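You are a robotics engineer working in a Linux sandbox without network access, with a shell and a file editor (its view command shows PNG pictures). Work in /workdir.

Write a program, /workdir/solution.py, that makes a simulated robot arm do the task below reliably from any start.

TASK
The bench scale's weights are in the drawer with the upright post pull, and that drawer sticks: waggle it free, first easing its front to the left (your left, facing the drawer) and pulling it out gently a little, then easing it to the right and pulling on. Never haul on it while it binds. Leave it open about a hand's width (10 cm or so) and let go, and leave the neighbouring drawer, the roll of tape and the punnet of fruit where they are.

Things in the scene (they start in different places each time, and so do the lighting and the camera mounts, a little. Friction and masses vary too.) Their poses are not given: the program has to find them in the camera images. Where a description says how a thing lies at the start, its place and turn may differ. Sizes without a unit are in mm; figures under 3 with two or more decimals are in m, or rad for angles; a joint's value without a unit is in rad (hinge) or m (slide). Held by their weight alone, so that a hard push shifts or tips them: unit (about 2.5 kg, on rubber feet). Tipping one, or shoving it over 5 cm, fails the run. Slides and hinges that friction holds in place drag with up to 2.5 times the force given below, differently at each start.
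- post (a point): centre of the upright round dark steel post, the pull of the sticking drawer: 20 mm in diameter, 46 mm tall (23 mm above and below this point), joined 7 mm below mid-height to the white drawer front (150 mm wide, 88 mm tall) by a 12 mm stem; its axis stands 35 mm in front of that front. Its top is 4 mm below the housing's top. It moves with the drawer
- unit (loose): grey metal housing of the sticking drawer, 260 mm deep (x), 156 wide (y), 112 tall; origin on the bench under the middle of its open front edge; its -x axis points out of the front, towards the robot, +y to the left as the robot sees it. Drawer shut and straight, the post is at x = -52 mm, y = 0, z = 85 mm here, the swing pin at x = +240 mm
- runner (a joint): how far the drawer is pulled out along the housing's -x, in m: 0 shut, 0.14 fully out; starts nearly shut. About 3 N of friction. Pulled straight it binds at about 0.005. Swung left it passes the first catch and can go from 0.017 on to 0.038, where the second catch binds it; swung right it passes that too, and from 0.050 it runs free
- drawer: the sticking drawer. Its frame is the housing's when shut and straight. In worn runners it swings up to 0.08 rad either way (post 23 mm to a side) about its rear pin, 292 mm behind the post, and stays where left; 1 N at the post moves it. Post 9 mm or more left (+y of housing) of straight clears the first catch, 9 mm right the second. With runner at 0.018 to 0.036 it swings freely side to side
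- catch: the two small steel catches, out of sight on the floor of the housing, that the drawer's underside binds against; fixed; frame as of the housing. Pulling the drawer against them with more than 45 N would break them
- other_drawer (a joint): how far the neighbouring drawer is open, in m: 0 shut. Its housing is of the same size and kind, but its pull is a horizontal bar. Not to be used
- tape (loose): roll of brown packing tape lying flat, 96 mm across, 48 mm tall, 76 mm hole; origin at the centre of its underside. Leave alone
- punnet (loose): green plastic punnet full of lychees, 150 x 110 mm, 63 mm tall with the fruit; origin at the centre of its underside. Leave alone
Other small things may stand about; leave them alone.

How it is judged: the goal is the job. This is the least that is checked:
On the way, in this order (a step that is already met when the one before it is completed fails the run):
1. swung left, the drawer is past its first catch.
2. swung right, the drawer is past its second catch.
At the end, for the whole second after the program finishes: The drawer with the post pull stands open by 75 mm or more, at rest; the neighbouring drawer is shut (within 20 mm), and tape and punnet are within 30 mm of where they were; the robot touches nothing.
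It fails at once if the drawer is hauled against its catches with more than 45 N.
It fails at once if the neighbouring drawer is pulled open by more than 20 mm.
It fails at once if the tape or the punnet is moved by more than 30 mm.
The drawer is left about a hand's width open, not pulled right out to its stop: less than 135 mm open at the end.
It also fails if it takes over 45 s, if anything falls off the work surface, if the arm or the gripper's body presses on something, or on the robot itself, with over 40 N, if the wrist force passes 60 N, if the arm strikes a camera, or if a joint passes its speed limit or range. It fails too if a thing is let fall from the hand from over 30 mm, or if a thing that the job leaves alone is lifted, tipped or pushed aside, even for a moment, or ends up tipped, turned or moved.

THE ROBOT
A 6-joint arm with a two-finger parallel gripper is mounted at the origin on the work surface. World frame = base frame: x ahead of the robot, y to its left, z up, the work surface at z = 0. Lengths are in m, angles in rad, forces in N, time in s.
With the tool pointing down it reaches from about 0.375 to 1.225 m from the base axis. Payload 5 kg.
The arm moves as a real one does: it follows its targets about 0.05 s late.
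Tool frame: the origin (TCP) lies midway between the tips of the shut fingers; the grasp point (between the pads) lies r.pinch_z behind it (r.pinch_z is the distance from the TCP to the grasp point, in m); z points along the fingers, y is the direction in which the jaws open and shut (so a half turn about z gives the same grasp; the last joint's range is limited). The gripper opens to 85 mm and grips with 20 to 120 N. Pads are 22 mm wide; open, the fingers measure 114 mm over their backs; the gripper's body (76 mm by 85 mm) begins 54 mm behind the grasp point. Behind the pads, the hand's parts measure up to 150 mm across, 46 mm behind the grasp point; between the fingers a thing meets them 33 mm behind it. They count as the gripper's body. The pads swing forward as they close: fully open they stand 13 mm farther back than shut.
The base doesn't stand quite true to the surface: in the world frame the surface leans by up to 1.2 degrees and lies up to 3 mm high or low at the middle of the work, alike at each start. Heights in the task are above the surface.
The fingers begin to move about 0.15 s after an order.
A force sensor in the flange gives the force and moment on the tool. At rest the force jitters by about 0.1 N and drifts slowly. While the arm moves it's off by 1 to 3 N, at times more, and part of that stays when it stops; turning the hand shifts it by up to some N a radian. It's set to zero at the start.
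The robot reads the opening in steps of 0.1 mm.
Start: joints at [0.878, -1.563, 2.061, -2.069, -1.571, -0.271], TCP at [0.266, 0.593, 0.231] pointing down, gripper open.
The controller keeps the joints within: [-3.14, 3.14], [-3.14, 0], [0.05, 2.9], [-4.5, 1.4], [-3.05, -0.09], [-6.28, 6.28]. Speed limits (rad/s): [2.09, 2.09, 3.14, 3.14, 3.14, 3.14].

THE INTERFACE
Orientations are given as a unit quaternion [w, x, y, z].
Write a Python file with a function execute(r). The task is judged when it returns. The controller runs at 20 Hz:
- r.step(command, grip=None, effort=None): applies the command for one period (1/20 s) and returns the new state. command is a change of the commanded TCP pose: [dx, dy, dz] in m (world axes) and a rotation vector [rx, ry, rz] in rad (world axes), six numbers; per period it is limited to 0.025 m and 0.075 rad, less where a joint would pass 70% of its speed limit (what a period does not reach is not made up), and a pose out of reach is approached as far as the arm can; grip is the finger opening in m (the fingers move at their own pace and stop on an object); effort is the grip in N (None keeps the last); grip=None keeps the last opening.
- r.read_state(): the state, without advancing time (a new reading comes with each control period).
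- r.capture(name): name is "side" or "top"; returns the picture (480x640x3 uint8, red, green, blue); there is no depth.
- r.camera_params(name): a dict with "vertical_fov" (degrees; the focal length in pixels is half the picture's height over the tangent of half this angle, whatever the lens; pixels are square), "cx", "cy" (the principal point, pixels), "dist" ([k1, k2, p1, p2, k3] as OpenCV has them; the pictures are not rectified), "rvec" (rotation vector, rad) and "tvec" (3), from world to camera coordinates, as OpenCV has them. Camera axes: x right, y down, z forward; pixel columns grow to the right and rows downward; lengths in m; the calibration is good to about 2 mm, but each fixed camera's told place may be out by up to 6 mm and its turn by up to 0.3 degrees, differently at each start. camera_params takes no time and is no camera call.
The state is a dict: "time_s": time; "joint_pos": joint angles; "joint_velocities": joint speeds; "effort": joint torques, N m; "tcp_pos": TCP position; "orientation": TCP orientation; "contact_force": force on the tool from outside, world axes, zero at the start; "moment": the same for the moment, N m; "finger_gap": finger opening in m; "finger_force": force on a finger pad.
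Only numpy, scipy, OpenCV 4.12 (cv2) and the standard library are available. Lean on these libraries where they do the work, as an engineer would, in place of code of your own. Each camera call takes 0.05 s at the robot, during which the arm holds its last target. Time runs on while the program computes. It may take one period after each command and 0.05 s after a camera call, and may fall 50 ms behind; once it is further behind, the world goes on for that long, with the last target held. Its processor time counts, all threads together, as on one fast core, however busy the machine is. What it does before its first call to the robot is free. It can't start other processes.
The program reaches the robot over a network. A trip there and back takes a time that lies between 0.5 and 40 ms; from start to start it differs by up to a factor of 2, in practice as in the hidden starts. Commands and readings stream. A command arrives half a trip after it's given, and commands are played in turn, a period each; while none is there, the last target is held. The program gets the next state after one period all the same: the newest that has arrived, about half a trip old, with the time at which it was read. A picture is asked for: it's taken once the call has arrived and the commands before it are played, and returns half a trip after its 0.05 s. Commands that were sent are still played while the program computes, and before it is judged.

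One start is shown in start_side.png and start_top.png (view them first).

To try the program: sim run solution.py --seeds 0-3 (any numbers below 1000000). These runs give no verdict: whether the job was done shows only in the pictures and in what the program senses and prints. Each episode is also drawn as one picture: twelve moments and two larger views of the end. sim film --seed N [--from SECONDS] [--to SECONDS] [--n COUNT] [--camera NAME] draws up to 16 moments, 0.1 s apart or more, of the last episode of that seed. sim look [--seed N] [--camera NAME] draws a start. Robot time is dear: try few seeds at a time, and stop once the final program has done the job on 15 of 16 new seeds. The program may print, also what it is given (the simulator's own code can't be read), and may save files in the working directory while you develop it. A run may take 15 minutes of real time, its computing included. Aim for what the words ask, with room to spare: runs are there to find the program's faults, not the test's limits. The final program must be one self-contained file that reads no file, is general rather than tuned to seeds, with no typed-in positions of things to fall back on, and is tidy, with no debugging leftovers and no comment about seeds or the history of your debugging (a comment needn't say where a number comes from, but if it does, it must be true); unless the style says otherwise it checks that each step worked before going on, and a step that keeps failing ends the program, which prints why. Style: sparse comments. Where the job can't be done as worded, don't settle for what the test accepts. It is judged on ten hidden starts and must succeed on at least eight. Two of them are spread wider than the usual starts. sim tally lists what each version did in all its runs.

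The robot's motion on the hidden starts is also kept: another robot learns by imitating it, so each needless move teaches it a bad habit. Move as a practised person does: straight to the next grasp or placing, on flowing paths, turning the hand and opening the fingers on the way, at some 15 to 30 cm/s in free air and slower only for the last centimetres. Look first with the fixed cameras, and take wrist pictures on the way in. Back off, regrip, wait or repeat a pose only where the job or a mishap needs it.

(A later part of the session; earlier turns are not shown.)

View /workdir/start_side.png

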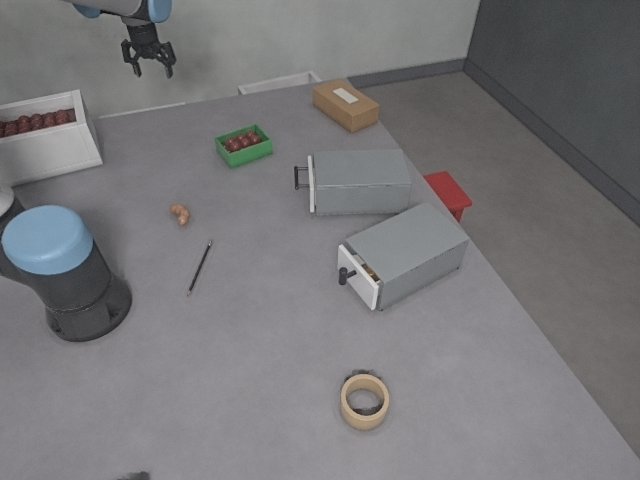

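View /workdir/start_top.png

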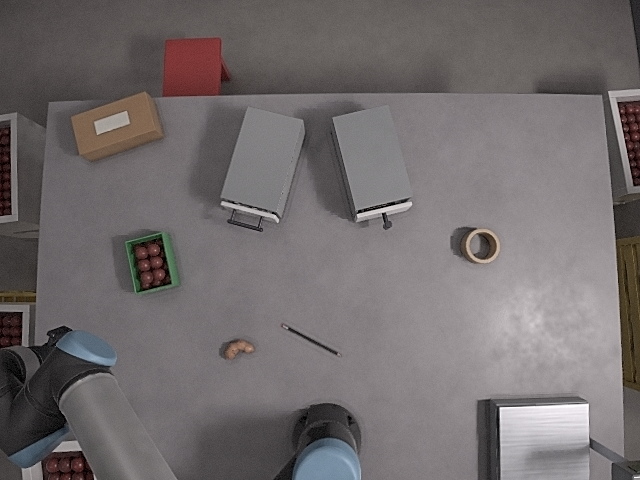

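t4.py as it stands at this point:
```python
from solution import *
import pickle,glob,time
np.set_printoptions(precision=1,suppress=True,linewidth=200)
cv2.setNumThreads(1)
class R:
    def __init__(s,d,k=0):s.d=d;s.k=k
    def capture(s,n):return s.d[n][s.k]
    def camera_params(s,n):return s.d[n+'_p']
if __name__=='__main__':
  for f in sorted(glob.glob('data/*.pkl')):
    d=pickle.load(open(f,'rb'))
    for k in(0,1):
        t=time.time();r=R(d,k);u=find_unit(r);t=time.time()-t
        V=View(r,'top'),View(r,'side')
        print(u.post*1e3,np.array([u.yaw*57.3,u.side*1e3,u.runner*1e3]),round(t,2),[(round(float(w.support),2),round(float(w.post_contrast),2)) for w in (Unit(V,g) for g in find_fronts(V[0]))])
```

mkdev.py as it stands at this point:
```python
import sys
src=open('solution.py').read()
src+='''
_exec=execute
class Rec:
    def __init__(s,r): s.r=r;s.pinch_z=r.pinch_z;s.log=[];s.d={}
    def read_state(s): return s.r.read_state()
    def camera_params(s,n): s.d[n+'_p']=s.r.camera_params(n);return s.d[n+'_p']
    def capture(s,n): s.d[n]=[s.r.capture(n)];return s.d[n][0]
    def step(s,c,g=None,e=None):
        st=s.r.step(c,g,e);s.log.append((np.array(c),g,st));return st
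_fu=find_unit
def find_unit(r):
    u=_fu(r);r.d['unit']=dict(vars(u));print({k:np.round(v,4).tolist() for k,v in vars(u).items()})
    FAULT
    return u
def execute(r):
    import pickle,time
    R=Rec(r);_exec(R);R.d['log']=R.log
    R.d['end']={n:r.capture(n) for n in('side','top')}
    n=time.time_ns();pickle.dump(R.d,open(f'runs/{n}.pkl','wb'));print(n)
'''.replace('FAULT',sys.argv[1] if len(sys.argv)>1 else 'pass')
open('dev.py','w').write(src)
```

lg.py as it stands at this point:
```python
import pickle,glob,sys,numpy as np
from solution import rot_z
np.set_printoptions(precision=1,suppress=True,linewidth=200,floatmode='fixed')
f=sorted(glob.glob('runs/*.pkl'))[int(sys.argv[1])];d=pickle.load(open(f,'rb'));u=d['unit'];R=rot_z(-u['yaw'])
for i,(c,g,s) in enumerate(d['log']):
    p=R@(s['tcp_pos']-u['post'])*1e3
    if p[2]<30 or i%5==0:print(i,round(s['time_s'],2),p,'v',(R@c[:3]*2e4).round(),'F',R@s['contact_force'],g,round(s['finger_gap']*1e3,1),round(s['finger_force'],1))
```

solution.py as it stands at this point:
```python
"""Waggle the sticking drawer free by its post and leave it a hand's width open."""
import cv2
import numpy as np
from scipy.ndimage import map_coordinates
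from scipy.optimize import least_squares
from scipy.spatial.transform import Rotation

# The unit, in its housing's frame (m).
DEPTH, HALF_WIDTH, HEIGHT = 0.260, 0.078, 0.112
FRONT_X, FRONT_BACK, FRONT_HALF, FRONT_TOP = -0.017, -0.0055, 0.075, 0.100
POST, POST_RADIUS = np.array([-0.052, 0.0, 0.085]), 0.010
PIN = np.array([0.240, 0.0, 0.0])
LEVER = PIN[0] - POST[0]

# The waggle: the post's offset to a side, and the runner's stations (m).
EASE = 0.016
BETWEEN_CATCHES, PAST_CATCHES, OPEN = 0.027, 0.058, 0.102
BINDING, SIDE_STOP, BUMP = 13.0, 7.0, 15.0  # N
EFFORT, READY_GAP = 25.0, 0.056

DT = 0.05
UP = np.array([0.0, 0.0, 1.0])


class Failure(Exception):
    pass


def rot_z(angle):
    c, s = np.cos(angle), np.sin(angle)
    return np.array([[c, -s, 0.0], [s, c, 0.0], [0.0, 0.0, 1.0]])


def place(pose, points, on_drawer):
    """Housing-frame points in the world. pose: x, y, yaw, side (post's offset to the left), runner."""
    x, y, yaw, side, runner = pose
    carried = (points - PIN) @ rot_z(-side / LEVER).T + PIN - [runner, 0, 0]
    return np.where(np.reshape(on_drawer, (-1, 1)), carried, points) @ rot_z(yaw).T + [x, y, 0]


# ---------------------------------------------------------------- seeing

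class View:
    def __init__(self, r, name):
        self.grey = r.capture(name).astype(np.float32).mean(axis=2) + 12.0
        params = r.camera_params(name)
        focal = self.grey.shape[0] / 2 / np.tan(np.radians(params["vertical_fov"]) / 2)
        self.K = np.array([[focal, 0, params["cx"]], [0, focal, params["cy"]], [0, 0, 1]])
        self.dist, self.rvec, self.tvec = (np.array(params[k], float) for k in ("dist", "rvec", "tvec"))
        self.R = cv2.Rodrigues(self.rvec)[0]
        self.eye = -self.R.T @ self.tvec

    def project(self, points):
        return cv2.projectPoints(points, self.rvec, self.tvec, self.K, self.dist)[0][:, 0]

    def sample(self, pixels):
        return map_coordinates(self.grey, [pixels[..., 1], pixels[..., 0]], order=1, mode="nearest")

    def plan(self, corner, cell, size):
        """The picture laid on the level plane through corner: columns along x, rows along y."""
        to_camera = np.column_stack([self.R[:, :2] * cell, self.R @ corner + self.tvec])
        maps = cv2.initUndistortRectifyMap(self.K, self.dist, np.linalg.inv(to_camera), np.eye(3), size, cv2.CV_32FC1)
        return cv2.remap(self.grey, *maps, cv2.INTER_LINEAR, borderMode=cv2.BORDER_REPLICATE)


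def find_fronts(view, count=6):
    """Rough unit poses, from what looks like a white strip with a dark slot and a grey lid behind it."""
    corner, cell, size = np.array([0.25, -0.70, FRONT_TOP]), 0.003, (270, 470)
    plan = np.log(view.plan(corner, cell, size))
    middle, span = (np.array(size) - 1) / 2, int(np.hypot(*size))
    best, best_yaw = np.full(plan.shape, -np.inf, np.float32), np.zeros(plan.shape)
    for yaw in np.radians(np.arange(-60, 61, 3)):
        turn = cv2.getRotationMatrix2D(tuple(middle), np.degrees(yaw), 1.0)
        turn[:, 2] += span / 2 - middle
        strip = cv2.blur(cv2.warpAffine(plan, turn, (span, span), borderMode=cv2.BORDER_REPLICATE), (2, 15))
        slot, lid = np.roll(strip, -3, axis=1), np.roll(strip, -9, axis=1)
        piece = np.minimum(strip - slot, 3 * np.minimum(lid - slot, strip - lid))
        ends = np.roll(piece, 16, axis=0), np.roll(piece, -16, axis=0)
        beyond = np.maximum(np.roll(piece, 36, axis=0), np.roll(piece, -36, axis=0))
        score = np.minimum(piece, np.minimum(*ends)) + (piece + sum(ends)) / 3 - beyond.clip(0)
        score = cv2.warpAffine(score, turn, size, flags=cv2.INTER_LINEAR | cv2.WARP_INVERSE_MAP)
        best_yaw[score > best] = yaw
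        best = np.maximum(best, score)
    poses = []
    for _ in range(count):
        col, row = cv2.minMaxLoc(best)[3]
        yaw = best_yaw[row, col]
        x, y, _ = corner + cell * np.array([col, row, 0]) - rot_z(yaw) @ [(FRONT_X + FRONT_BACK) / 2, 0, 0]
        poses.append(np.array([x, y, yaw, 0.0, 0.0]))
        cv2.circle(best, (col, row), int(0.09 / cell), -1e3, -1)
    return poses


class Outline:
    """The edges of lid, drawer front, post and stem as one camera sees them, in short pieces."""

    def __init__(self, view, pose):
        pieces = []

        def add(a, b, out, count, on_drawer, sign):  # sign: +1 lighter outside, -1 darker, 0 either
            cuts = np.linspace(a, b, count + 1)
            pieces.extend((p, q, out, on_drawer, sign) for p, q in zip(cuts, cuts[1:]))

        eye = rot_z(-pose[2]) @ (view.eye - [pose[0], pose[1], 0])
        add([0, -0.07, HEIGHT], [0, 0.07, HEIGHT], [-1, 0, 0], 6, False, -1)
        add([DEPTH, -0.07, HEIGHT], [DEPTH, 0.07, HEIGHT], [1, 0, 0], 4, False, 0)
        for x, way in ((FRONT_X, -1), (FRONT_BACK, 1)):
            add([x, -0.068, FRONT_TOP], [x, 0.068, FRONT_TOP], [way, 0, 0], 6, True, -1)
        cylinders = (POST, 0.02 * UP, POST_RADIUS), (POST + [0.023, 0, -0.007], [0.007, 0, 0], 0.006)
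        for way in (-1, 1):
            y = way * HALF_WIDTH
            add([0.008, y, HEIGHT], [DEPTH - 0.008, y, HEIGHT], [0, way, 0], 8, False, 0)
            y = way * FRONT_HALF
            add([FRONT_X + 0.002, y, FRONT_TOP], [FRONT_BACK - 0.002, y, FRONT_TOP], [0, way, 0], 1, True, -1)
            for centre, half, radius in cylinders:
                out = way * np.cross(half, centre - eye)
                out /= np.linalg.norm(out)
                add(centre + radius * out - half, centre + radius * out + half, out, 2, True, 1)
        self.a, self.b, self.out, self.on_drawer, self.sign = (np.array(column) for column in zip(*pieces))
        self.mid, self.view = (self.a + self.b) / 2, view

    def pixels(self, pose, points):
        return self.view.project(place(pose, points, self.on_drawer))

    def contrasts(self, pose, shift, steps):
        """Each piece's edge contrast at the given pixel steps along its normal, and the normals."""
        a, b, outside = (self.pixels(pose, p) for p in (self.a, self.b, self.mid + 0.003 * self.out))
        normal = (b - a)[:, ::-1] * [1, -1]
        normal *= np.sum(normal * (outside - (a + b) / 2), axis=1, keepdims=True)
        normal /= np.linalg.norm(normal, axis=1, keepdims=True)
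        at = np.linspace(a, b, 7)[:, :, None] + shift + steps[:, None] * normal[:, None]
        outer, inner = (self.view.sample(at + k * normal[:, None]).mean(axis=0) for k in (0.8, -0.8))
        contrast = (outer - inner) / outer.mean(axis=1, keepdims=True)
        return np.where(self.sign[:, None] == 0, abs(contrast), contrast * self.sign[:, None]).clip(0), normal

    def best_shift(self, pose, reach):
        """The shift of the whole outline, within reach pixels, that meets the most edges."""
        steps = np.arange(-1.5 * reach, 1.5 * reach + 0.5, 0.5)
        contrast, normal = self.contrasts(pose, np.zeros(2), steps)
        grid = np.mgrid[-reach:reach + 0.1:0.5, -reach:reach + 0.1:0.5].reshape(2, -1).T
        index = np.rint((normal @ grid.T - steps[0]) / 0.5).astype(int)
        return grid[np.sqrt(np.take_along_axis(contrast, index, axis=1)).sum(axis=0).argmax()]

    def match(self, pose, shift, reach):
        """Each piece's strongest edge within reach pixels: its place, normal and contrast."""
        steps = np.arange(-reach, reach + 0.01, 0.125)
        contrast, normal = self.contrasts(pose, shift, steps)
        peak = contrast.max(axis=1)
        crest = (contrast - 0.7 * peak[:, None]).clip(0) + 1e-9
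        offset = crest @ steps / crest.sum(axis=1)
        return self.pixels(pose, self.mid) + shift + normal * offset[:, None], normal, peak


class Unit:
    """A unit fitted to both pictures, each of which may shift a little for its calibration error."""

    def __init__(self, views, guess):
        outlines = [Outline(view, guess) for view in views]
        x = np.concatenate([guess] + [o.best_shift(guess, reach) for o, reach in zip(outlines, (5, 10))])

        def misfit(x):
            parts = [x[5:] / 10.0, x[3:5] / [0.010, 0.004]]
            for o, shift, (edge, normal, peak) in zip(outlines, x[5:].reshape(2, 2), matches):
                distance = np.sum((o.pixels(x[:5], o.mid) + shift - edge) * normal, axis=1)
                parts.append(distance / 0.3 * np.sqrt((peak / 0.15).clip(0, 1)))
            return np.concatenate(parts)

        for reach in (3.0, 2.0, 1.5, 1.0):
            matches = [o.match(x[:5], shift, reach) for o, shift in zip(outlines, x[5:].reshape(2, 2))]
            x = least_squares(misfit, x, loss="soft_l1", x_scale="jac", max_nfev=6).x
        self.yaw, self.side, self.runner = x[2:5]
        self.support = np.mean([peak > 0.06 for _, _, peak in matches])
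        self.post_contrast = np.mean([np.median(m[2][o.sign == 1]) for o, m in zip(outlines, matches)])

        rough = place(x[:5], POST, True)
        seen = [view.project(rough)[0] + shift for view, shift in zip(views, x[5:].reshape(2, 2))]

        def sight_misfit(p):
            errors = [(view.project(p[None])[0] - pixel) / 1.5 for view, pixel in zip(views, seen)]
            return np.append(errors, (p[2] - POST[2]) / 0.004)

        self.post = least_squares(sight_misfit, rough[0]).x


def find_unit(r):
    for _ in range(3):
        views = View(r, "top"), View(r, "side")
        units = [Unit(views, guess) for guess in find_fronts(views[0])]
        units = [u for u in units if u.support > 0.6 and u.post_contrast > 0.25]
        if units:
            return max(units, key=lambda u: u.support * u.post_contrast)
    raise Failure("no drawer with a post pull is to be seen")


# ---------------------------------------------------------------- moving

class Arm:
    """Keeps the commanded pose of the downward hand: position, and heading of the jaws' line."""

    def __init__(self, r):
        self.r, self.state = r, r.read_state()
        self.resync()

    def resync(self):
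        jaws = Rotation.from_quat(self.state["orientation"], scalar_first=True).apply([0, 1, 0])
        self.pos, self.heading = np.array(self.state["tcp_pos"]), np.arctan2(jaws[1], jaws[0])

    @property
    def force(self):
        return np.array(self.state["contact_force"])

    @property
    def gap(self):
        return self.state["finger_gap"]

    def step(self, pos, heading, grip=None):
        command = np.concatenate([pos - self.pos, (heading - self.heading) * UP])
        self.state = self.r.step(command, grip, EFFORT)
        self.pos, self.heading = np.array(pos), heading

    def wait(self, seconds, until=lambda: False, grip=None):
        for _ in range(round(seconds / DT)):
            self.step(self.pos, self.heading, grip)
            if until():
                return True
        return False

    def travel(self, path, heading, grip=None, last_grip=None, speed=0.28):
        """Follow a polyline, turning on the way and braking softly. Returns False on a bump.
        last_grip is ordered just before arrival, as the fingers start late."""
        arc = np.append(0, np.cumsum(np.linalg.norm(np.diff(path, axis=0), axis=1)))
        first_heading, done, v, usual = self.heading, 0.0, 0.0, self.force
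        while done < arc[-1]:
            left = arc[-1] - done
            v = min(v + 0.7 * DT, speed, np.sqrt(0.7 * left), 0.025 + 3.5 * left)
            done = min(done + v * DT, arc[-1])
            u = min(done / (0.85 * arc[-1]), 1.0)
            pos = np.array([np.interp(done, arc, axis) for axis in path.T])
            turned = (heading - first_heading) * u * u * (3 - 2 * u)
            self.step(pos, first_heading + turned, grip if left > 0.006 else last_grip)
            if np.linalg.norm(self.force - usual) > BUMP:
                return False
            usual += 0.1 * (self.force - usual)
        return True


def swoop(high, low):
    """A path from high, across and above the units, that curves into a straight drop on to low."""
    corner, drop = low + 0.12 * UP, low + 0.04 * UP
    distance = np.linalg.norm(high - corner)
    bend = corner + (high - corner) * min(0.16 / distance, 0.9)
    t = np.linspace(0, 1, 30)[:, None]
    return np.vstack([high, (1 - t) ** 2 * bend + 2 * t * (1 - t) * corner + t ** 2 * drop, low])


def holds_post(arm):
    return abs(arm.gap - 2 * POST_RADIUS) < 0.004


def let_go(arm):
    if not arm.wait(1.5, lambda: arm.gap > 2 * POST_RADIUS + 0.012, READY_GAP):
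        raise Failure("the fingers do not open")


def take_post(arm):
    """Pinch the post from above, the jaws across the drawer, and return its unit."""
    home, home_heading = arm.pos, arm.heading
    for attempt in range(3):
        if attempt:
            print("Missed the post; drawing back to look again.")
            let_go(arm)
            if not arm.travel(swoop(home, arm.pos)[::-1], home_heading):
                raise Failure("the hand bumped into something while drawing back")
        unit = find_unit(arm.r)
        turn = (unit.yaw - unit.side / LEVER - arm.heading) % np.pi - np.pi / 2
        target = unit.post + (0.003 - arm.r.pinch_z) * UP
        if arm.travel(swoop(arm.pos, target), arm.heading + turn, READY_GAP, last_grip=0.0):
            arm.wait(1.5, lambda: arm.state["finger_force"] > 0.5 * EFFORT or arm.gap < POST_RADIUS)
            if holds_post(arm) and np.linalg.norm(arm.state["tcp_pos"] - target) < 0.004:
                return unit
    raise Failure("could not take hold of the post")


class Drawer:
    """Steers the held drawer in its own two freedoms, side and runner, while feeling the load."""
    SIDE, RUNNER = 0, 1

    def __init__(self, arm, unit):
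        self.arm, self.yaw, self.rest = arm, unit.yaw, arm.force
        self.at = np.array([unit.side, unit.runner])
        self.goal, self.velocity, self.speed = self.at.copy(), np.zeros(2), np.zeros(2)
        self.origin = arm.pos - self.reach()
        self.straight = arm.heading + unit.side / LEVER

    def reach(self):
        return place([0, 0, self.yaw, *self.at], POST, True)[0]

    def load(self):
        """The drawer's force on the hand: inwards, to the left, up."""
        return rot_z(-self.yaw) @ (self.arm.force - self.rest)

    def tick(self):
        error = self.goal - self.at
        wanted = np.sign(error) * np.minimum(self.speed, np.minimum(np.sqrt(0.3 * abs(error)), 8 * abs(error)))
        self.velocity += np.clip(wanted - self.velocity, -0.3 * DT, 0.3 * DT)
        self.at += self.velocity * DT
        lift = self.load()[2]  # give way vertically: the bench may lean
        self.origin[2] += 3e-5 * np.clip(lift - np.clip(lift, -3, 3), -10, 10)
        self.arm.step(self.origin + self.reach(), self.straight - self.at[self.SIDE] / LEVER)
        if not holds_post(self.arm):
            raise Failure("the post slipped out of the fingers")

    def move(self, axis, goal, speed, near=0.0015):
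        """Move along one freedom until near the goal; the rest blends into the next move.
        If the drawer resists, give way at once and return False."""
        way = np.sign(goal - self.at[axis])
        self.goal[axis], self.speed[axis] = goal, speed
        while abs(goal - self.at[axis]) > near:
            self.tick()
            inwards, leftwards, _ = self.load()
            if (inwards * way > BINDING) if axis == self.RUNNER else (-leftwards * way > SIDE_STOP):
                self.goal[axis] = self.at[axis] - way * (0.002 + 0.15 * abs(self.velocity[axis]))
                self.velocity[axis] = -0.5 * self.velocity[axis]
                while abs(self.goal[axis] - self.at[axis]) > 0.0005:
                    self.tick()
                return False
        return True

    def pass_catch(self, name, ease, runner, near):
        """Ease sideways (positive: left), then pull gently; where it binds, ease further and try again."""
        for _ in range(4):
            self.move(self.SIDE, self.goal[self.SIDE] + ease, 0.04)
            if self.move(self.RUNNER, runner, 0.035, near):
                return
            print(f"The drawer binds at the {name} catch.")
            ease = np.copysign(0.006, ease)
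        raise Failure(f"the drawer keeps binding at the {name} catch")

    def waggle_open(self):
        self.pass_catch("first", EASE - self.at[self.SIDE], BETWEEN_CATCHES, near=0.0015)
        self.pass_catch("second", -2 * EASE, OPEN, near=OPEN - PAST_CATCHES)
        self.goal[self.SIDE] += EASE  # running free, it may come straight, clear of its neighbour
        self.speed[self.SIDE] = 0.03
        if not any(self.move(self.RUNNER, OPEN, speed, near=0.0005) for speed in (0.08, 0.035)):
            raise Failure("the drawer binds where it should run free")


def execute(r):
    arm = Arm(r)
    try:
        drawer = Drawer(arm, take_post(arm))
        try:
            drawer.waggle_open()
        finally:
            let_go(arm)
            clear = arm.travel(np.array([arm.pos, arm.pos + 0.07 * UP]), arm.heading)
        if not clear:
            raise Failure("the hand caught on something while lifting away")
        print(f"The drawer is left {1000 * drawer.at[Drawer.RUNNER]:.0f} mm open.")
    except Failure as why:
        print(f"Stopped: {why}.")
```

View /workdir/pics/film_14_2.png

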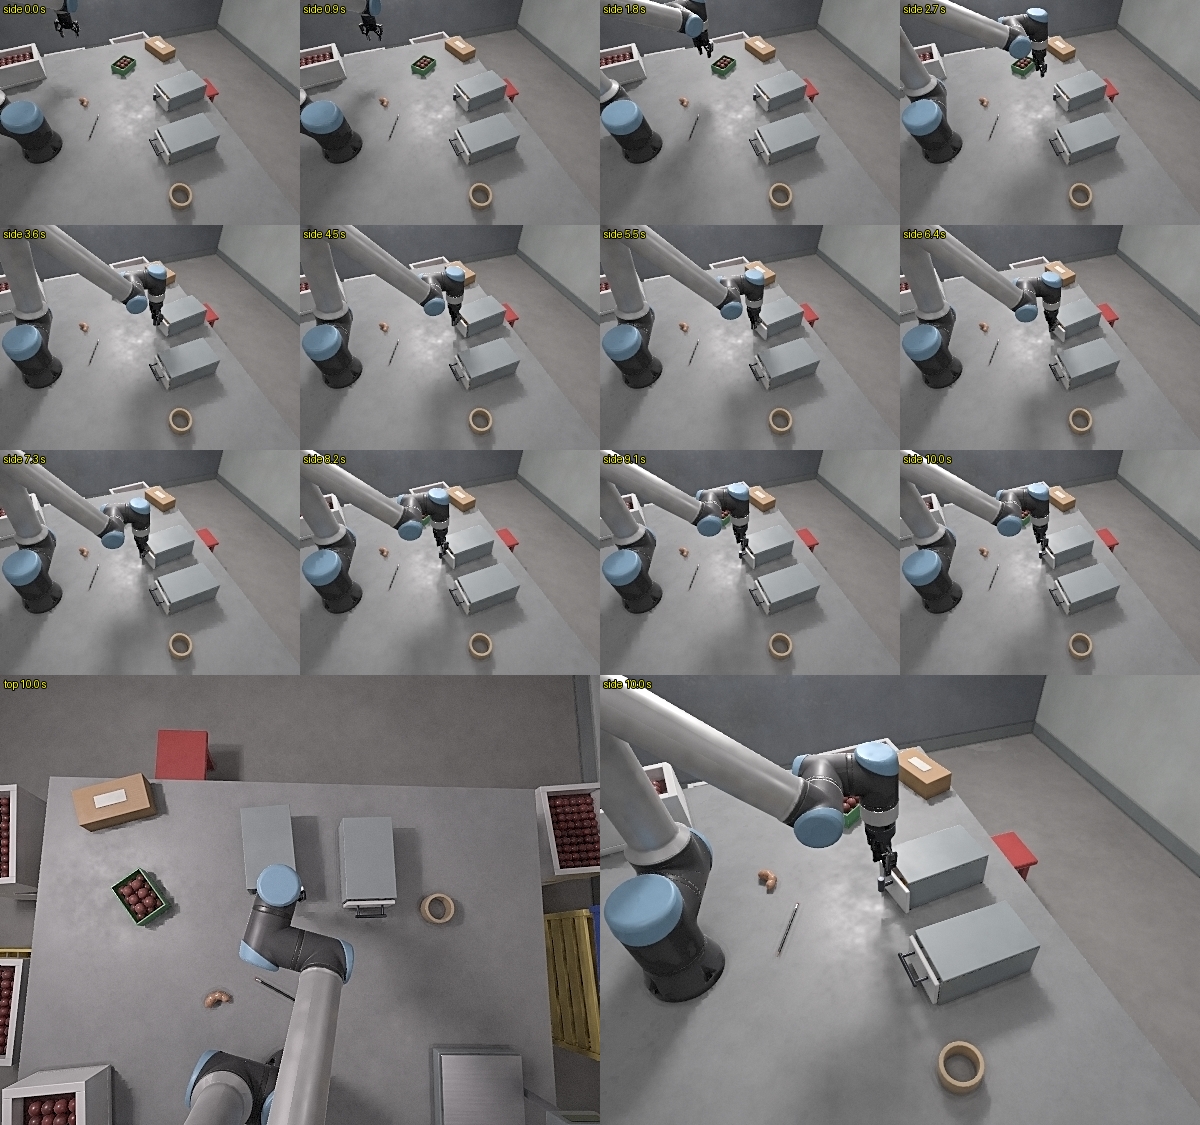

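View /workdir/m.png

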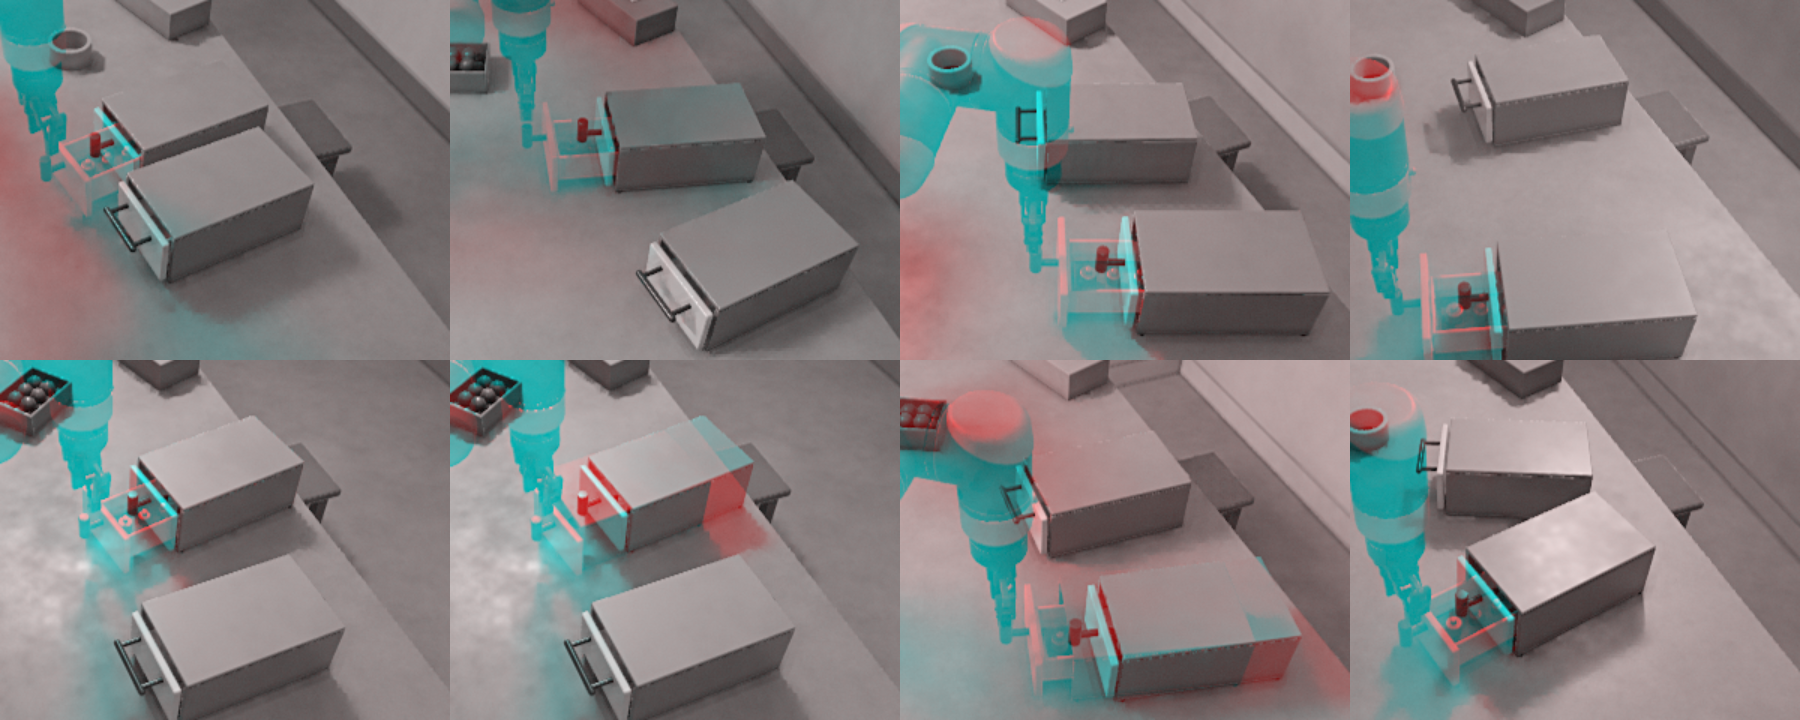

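```bash
cd /workdir; python3 - <<'E'
s=open('solution.py').read()
def rep(a,b):
    global s
    assert a in s,a
    s=s.replace(a,b)
rep("BINDING, SIDE_STOP, BUMP = 13.0, 7.0, 15.0  # N","BINDING, SIDE_STOP, BUMP = 12.5, 9.0, 15.0  # N")
rep('''        self.post = least_squares(sight_misfit, rough[0]).x
''','''        self.post = least_squares(sight_misfit, rough[0]).x
        self.side_fit = x[:5], x[7:], matches[1][2]

    def dragged(self, side_view, reach):
        """How far the housing has slid forward since it was fitted, by its lid's front and rear edges."""
        pose, shift, first_contrast = self.side_fit
        o = Outline(side_view, pose)
        lid = ~o.on_drawer & (o.out[:, 0] != 0)
        o.sign[lid] = 0
        steps, slides = np.arange(-70, 70, 0.5), np.arange(-0.002, reach, 0.001)
        contrast, normal = o.contrasts(pose, shift, steps)
        rate = np.sum((o.pixels(pose, o.mid - [reach, 0, 0]) - o.pixels(pose, o.mid)) * normal, axis=1) / reach
        index = np.rint((np.outer(rate, slides) - steps[0]) / 0.5).astype(int).clip(0, len(steps) - 1)
        self.score = np.sqrt(np.take_along_axis(contrast, index, axis=1) * first_contrast[:, None])[lid].sum(axis=0)
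        return slides[self.score.argmax()]
''')
rep('''        self.arm, self.yaw, self.rest = arm, unit.yaw, arm.force
''','''        self.arm, self.unit, self.yaw, self.rest = arm, unit, unit.yaw, arm.force
        self.dragged = 0.0
''')
rep("3e-5 * np.clip(lift - np.clip(lift, -3, 3), -10, 10)","2e-5 * np.clip(lift - np.clip(lift, -1.5, 1.5), -10, 10)")
a=s.index("    def pass_catch");b=s.index("def execute")
s=s[:a]+'''    def pull(self, runner, speed, near):
        """Pull, then see that it was the drawer that came: a bound unit slides at little more load."""
        free = self.move(self.RUNNER, runner, speed, near)
        slid = self.unit.dragged(View(self.arm.r, "side"), self.at[self.RUNNER] + self.dragged + 0.003) - self.dragged
        if slid > 0.004:
            self.dragged += slid
            if self.dragged > 0.035:
                raise Failure("the whole unit keeps coming along")
            self.origin -= rot_z(self.yaw) @ [slid, 0, 0]
            self.at[self.RUNNER] -= slid
            self.give_way(self.RUNNER, 0.002)
            return False
        return free

    def pass_catch(self, name, ease, runner, near):
        """Ease sideways (positive: left), then pull gently; where it binds, ease further and try again."""
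        for _ in range(3):
            self.move(self.SIDE, self.goal[self.SIDE] + ease, 0.04)
            if self.pull(runner, 0.035, near):
                return
            print(f"The drawer binds at the {name} catch.")
            ease = np.copysign(0.010, ease)
        raise Failure(f"the drawer keeps binding at the {name} catch")

    def waggle_open(self):
        self.pass_catch("first", EASE - self.at[self.SIDE], BETWEEN_CATCHES, near=0.001)
        self.pass_catch("second", -2 * EASE, OPEN, near=OPEN - PAST_CATCHES)
        self.goal[self.SIDE] += EASE  # running free, it may come straight, clear of its neighbour
        self.speed[self.SIDE] = 0.03
        if not any(self.pull(OPEN, speed, near=0.0005) for speed in (0.07, 0.035)):
            raise Failure("the drawer binds where it should run free")


'''+s[b:]
rep('''                self.goal[axis] = self.at[axis] - way * (0.002 + 0.15 * abs(self.velocity[axis]))
                self.velocity[axis] = -0.5 * self.velocity[axis]
                while abs(self.goal[axis] - self.at[axis]) > 0.0005:
                    self.tick()
                return False
''','''                self.give_way(axis, way * 0.004)
                return False
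''')
rep('''    def move(self, axis''','''    def give_way(self, axis, distance):
        self.goal[axis], self.velocity[axis] = self.at[axis] - distance, 0.0
        while abs(self.goal[axis] - self.at[axis]) > 0.0005:
            self.tick()

    def move(self, axis''')
open('solution.py','w').write(s)
s=open('mkdev.py').read()
rep("s.d[n]=[s.r.capture(n)];return s.d[n][0]","s.d.setdefault(n,[]).append(s.r.capture(n));return s.d[n][-1]")
rep("for k,v in vars(u).items()})","for k,v in vars(u).items() if k!='side_fit'})")
rep("_fu=find_unit","""_dr=Unit.dragged
def _d(s,v,reach):
    x=_dr(s,v,reach);print('reach %.3f dragged %.3f'%(reach,x));return x
Unit.dragged=_d
_fu=find_unit""")
open('mkdev.py','w').write(s)
E
mkdir old; mv runs/* old/
python3 mkdev.py "u.side+=0.019"; sim run dev.py --seeds 2-2
python3 mkdev.py "u.side-=0.014"; sim run dev.py --seeds 1-1
python3 mkdev.py; sim run dev.py --seeds 8-11
cat > drg.py <<'E'
from t4 import *
import sys
np.set_printoptions(precision=2)
T=[]
for f in sorted(glob.glob('runs/*.pkl'))[-int(sys.argv[1]):]:
    d=pickle.load(open(f,'rb'));u=find_unit(R(d));row=[]
    for k in range(1,len(d['side'])):
        t=time.time();x=u.dragged(View(R(d,k),'side'),[.03,.061,.105][min(k-1,2)]);t=time.time()-t
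        sc=u.score;far=abs(np.arange(len(sc))-sc.argmax())>4
        print(f[-10:-4],k,'%.3f best %.2f rival %.2f at %d  t %.3f'%(x,sc.max(),sc[far].max(),np.where(far,sc,0).argmax()-2,t))
    c=(View(R(d),'side').project(u.post[None])[0]-[70,85]).astype(int)
    T.append(np.hstack([cv2.resize(i[c[1]:c[1]+140,c[0]:c[0]+220,::-1],None,fx=2,fy=2,interpolation=cv2.INTER_CUBIC) for i in d['side'][:3]+[d['end']['side']]]))
cv2.imwrite('m.png',np.vstack(T))
E
python3 drg.py 6
```

View /workdir/m.png

```text
seed 2: ran (9.53 s, 0.43 s of it while the program computed)
  peaks (forces smoothed over 0.04 s; joint_speed as a share of its limit): {'wrist_N': 8.53, 'joint_speed': 0.24}
  printed:
    {'yaw': 0.147, 'side': -0.0014, 'runner': 0.0014, 'support': 0.9896, 'post_contrast': 0.4124, 'post': [0.642, 0.072, 0.0852]}
    reach 0.007 dragged 0.001
    The drawer binds at the first catch.
    reach 0.029 dragged 0.020
    The drawer binds at the first catch.
    reach 0.049 dragged 0.041
    Stopped: the whole unit keeps coming along.
    1799214029288727943
seed 2 drawn, picture: /workdir/pics/film_17_2.png
1 run
seed 1: ran (12.62 s, 0.41 s of it while the program computed)
  peaks (forces smoothed over 0.04 s; joint_speed as a share of its limit): {'wrist_N': 8.64, 'joint_speed': 0.29}
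  printed:
    {'yaw': -0.2046, 'side': -0.003, 'runner': -0.0001, 'support': 0.9479, 'post_contrast': 0.4844, 'post': [0.586, -0.1852, 0.0799]}
    reach 0.029 dragged 0.000
    reach 0.039 dragged 0.001
    The drawer binds at the second catch.
    reach 0.062 dragged 0.001
    reach 0.105 dragged 0.001
    The drawer is left 102 mm open.
    1799214043703435463
seed 1 drawn, picture: /workdir/pics/film_18_1.png
1 run
seed 8: ran (10.18 s, 0.42 s of it while the program computed)
  peaks (forces smoothed over 0.04 s; joint_speed as a share of its limit): {'wrist_N': 5.89, 'joint_speed': 0.25}
  printed:
    {'yaw': 0.1515, 'side': 0.0023, 'runner': 0.0005, 'support': 0.9167, 'post_contrast': 0.5477, 'post': [0.5538, 0.1737, 0.0825]}
    reach 0.029 dragged 0.000
    reach 0.062 dragged -0.002
    reach 0.105 dragged 0.000
    The drawer is left 102 mm open.
    1799214057424622696
seed 9: ran (11.56 s, 0.42 s of it while the program computed)
  peaks (forces smoothed over 0.04 s; joint_speed as a share of its limit): {'wrist_N': 5.25, 'joint_speed': 0.33}
  printed:
    {'yaw': 0.3026, 'side': -0.0024, 'runner': 0.0021, 'support': 0.875, 'post_contrast': 0.3859, 'post': [0.5228, -0.2543, 0.084]}
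    reach 0.029 dragged 0.000
    reach 0.062 dragged 0.000
    reach 0.105 dragged 0.000
    The drawer is left 102 mm open.
    1799214058465804934
seed 10: ran (10.57 s, 0.41 s of it while the program computed)
  peaks (forces smoothed over 0.04 s; joint_speed as a share of its limit): {'wrist_N': 6.61, 'joint_speed': 0.24}
  printed:
    {'yaw': 0.2098, 'side': -0.0036, 'runner': 0.0007, 'support': 0.9375, 'post_contrast': 0.3522, 'post': [0.6192, 0.1304, 0.0863]}
    reach 0.029 dragged 0.000
    reach 0.062 dragged 0.000
    reach 0.105 dragged 0.000
    The drawer is left 102 mm open.
    1799214057328027001
seed 11: ran (9.99 s, 0.4 s of it while the program computed)
  peaks (forces smoothed over 0.04 s; joint_speed as a share of its limit): {'wrist_N': 4.51, 'joint_speed': 0.26}
  printed:
    {'yaw': 0.2714, 'side': 0.0021, 'runner': 0.0003, 'support': 0.8854, 'post_contrast': 0.5573, 'post': [0.4916, 0.1866, 0.0854]}
    reach 0.029 dragged 0.000
    reach 0.062 dragged 0.000
    reach 0.105 dragged 0.000
    The drawer is left 102 mm open.
    1799214057858575400
seed 8 drawn, picture: /workdir/pics/film_22_8.png
seed 9 drawn, picture: /workdir/pics/film_22_9.png
seed 10 drawn, picture: /workdir/pics/film_22_10.png
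seed 11 drawn, picture: /workdir/pics/film_22_11.png
4 run
727943 1 0.001 best 4.44 rival 2.81 at 18  t 0.011
727943 2 0.020 best 4.54 rival 2.90 at 37  t 0.011
727943 3 0.040 best 4.50 rival 2.54 at 67  t 0.011
435463 1 0.000 best 4.63 rival 2.08 at 6  t 0.011
435463 2 0.001 best 5.08 rival 3.68 at 44  t 0.011
435463 3 0.001 best 4.66 rival 3.60 at 63  t 0.011
435463 4 0.001 best 4.84 rival 2.56 at 104  t 0.011
027001 1 0.000 best 2.24 rival 1.14 at 20  t 0.011
027001 2 0.000 best 2.77 rival 1.41 at 5  t 0.011
027001 3 0.000 best 2.73 rival 1.29 at 5  t 0.011
622696 1 0.000 best 2.56 rival 1.34 at 16  t 0.011
622696 2 -0.002 best 2.43 rival 1.85 at 3  t 0.011
622696 3 0.000 best 2.11 rival 1.24 at 97  t 0.011
575400 1 0.000 best 2.47 rival 1.24 at 15  t 0.012
575400 2 0.000 best 2.66 rival 1.24 at 46  t 0.011
575400 3 0.000 best 2.82 rival 1.52 at 5  t 0.011
804934 1 0.000 best 3.12 rival 1.25 at 5  t 0.011
804934 2 0.000 best 3.23 rival 1.45 at 16  t 0.011
804934 3 0.000 best 3.34 rival 1.49 at 104  t 0.011
```

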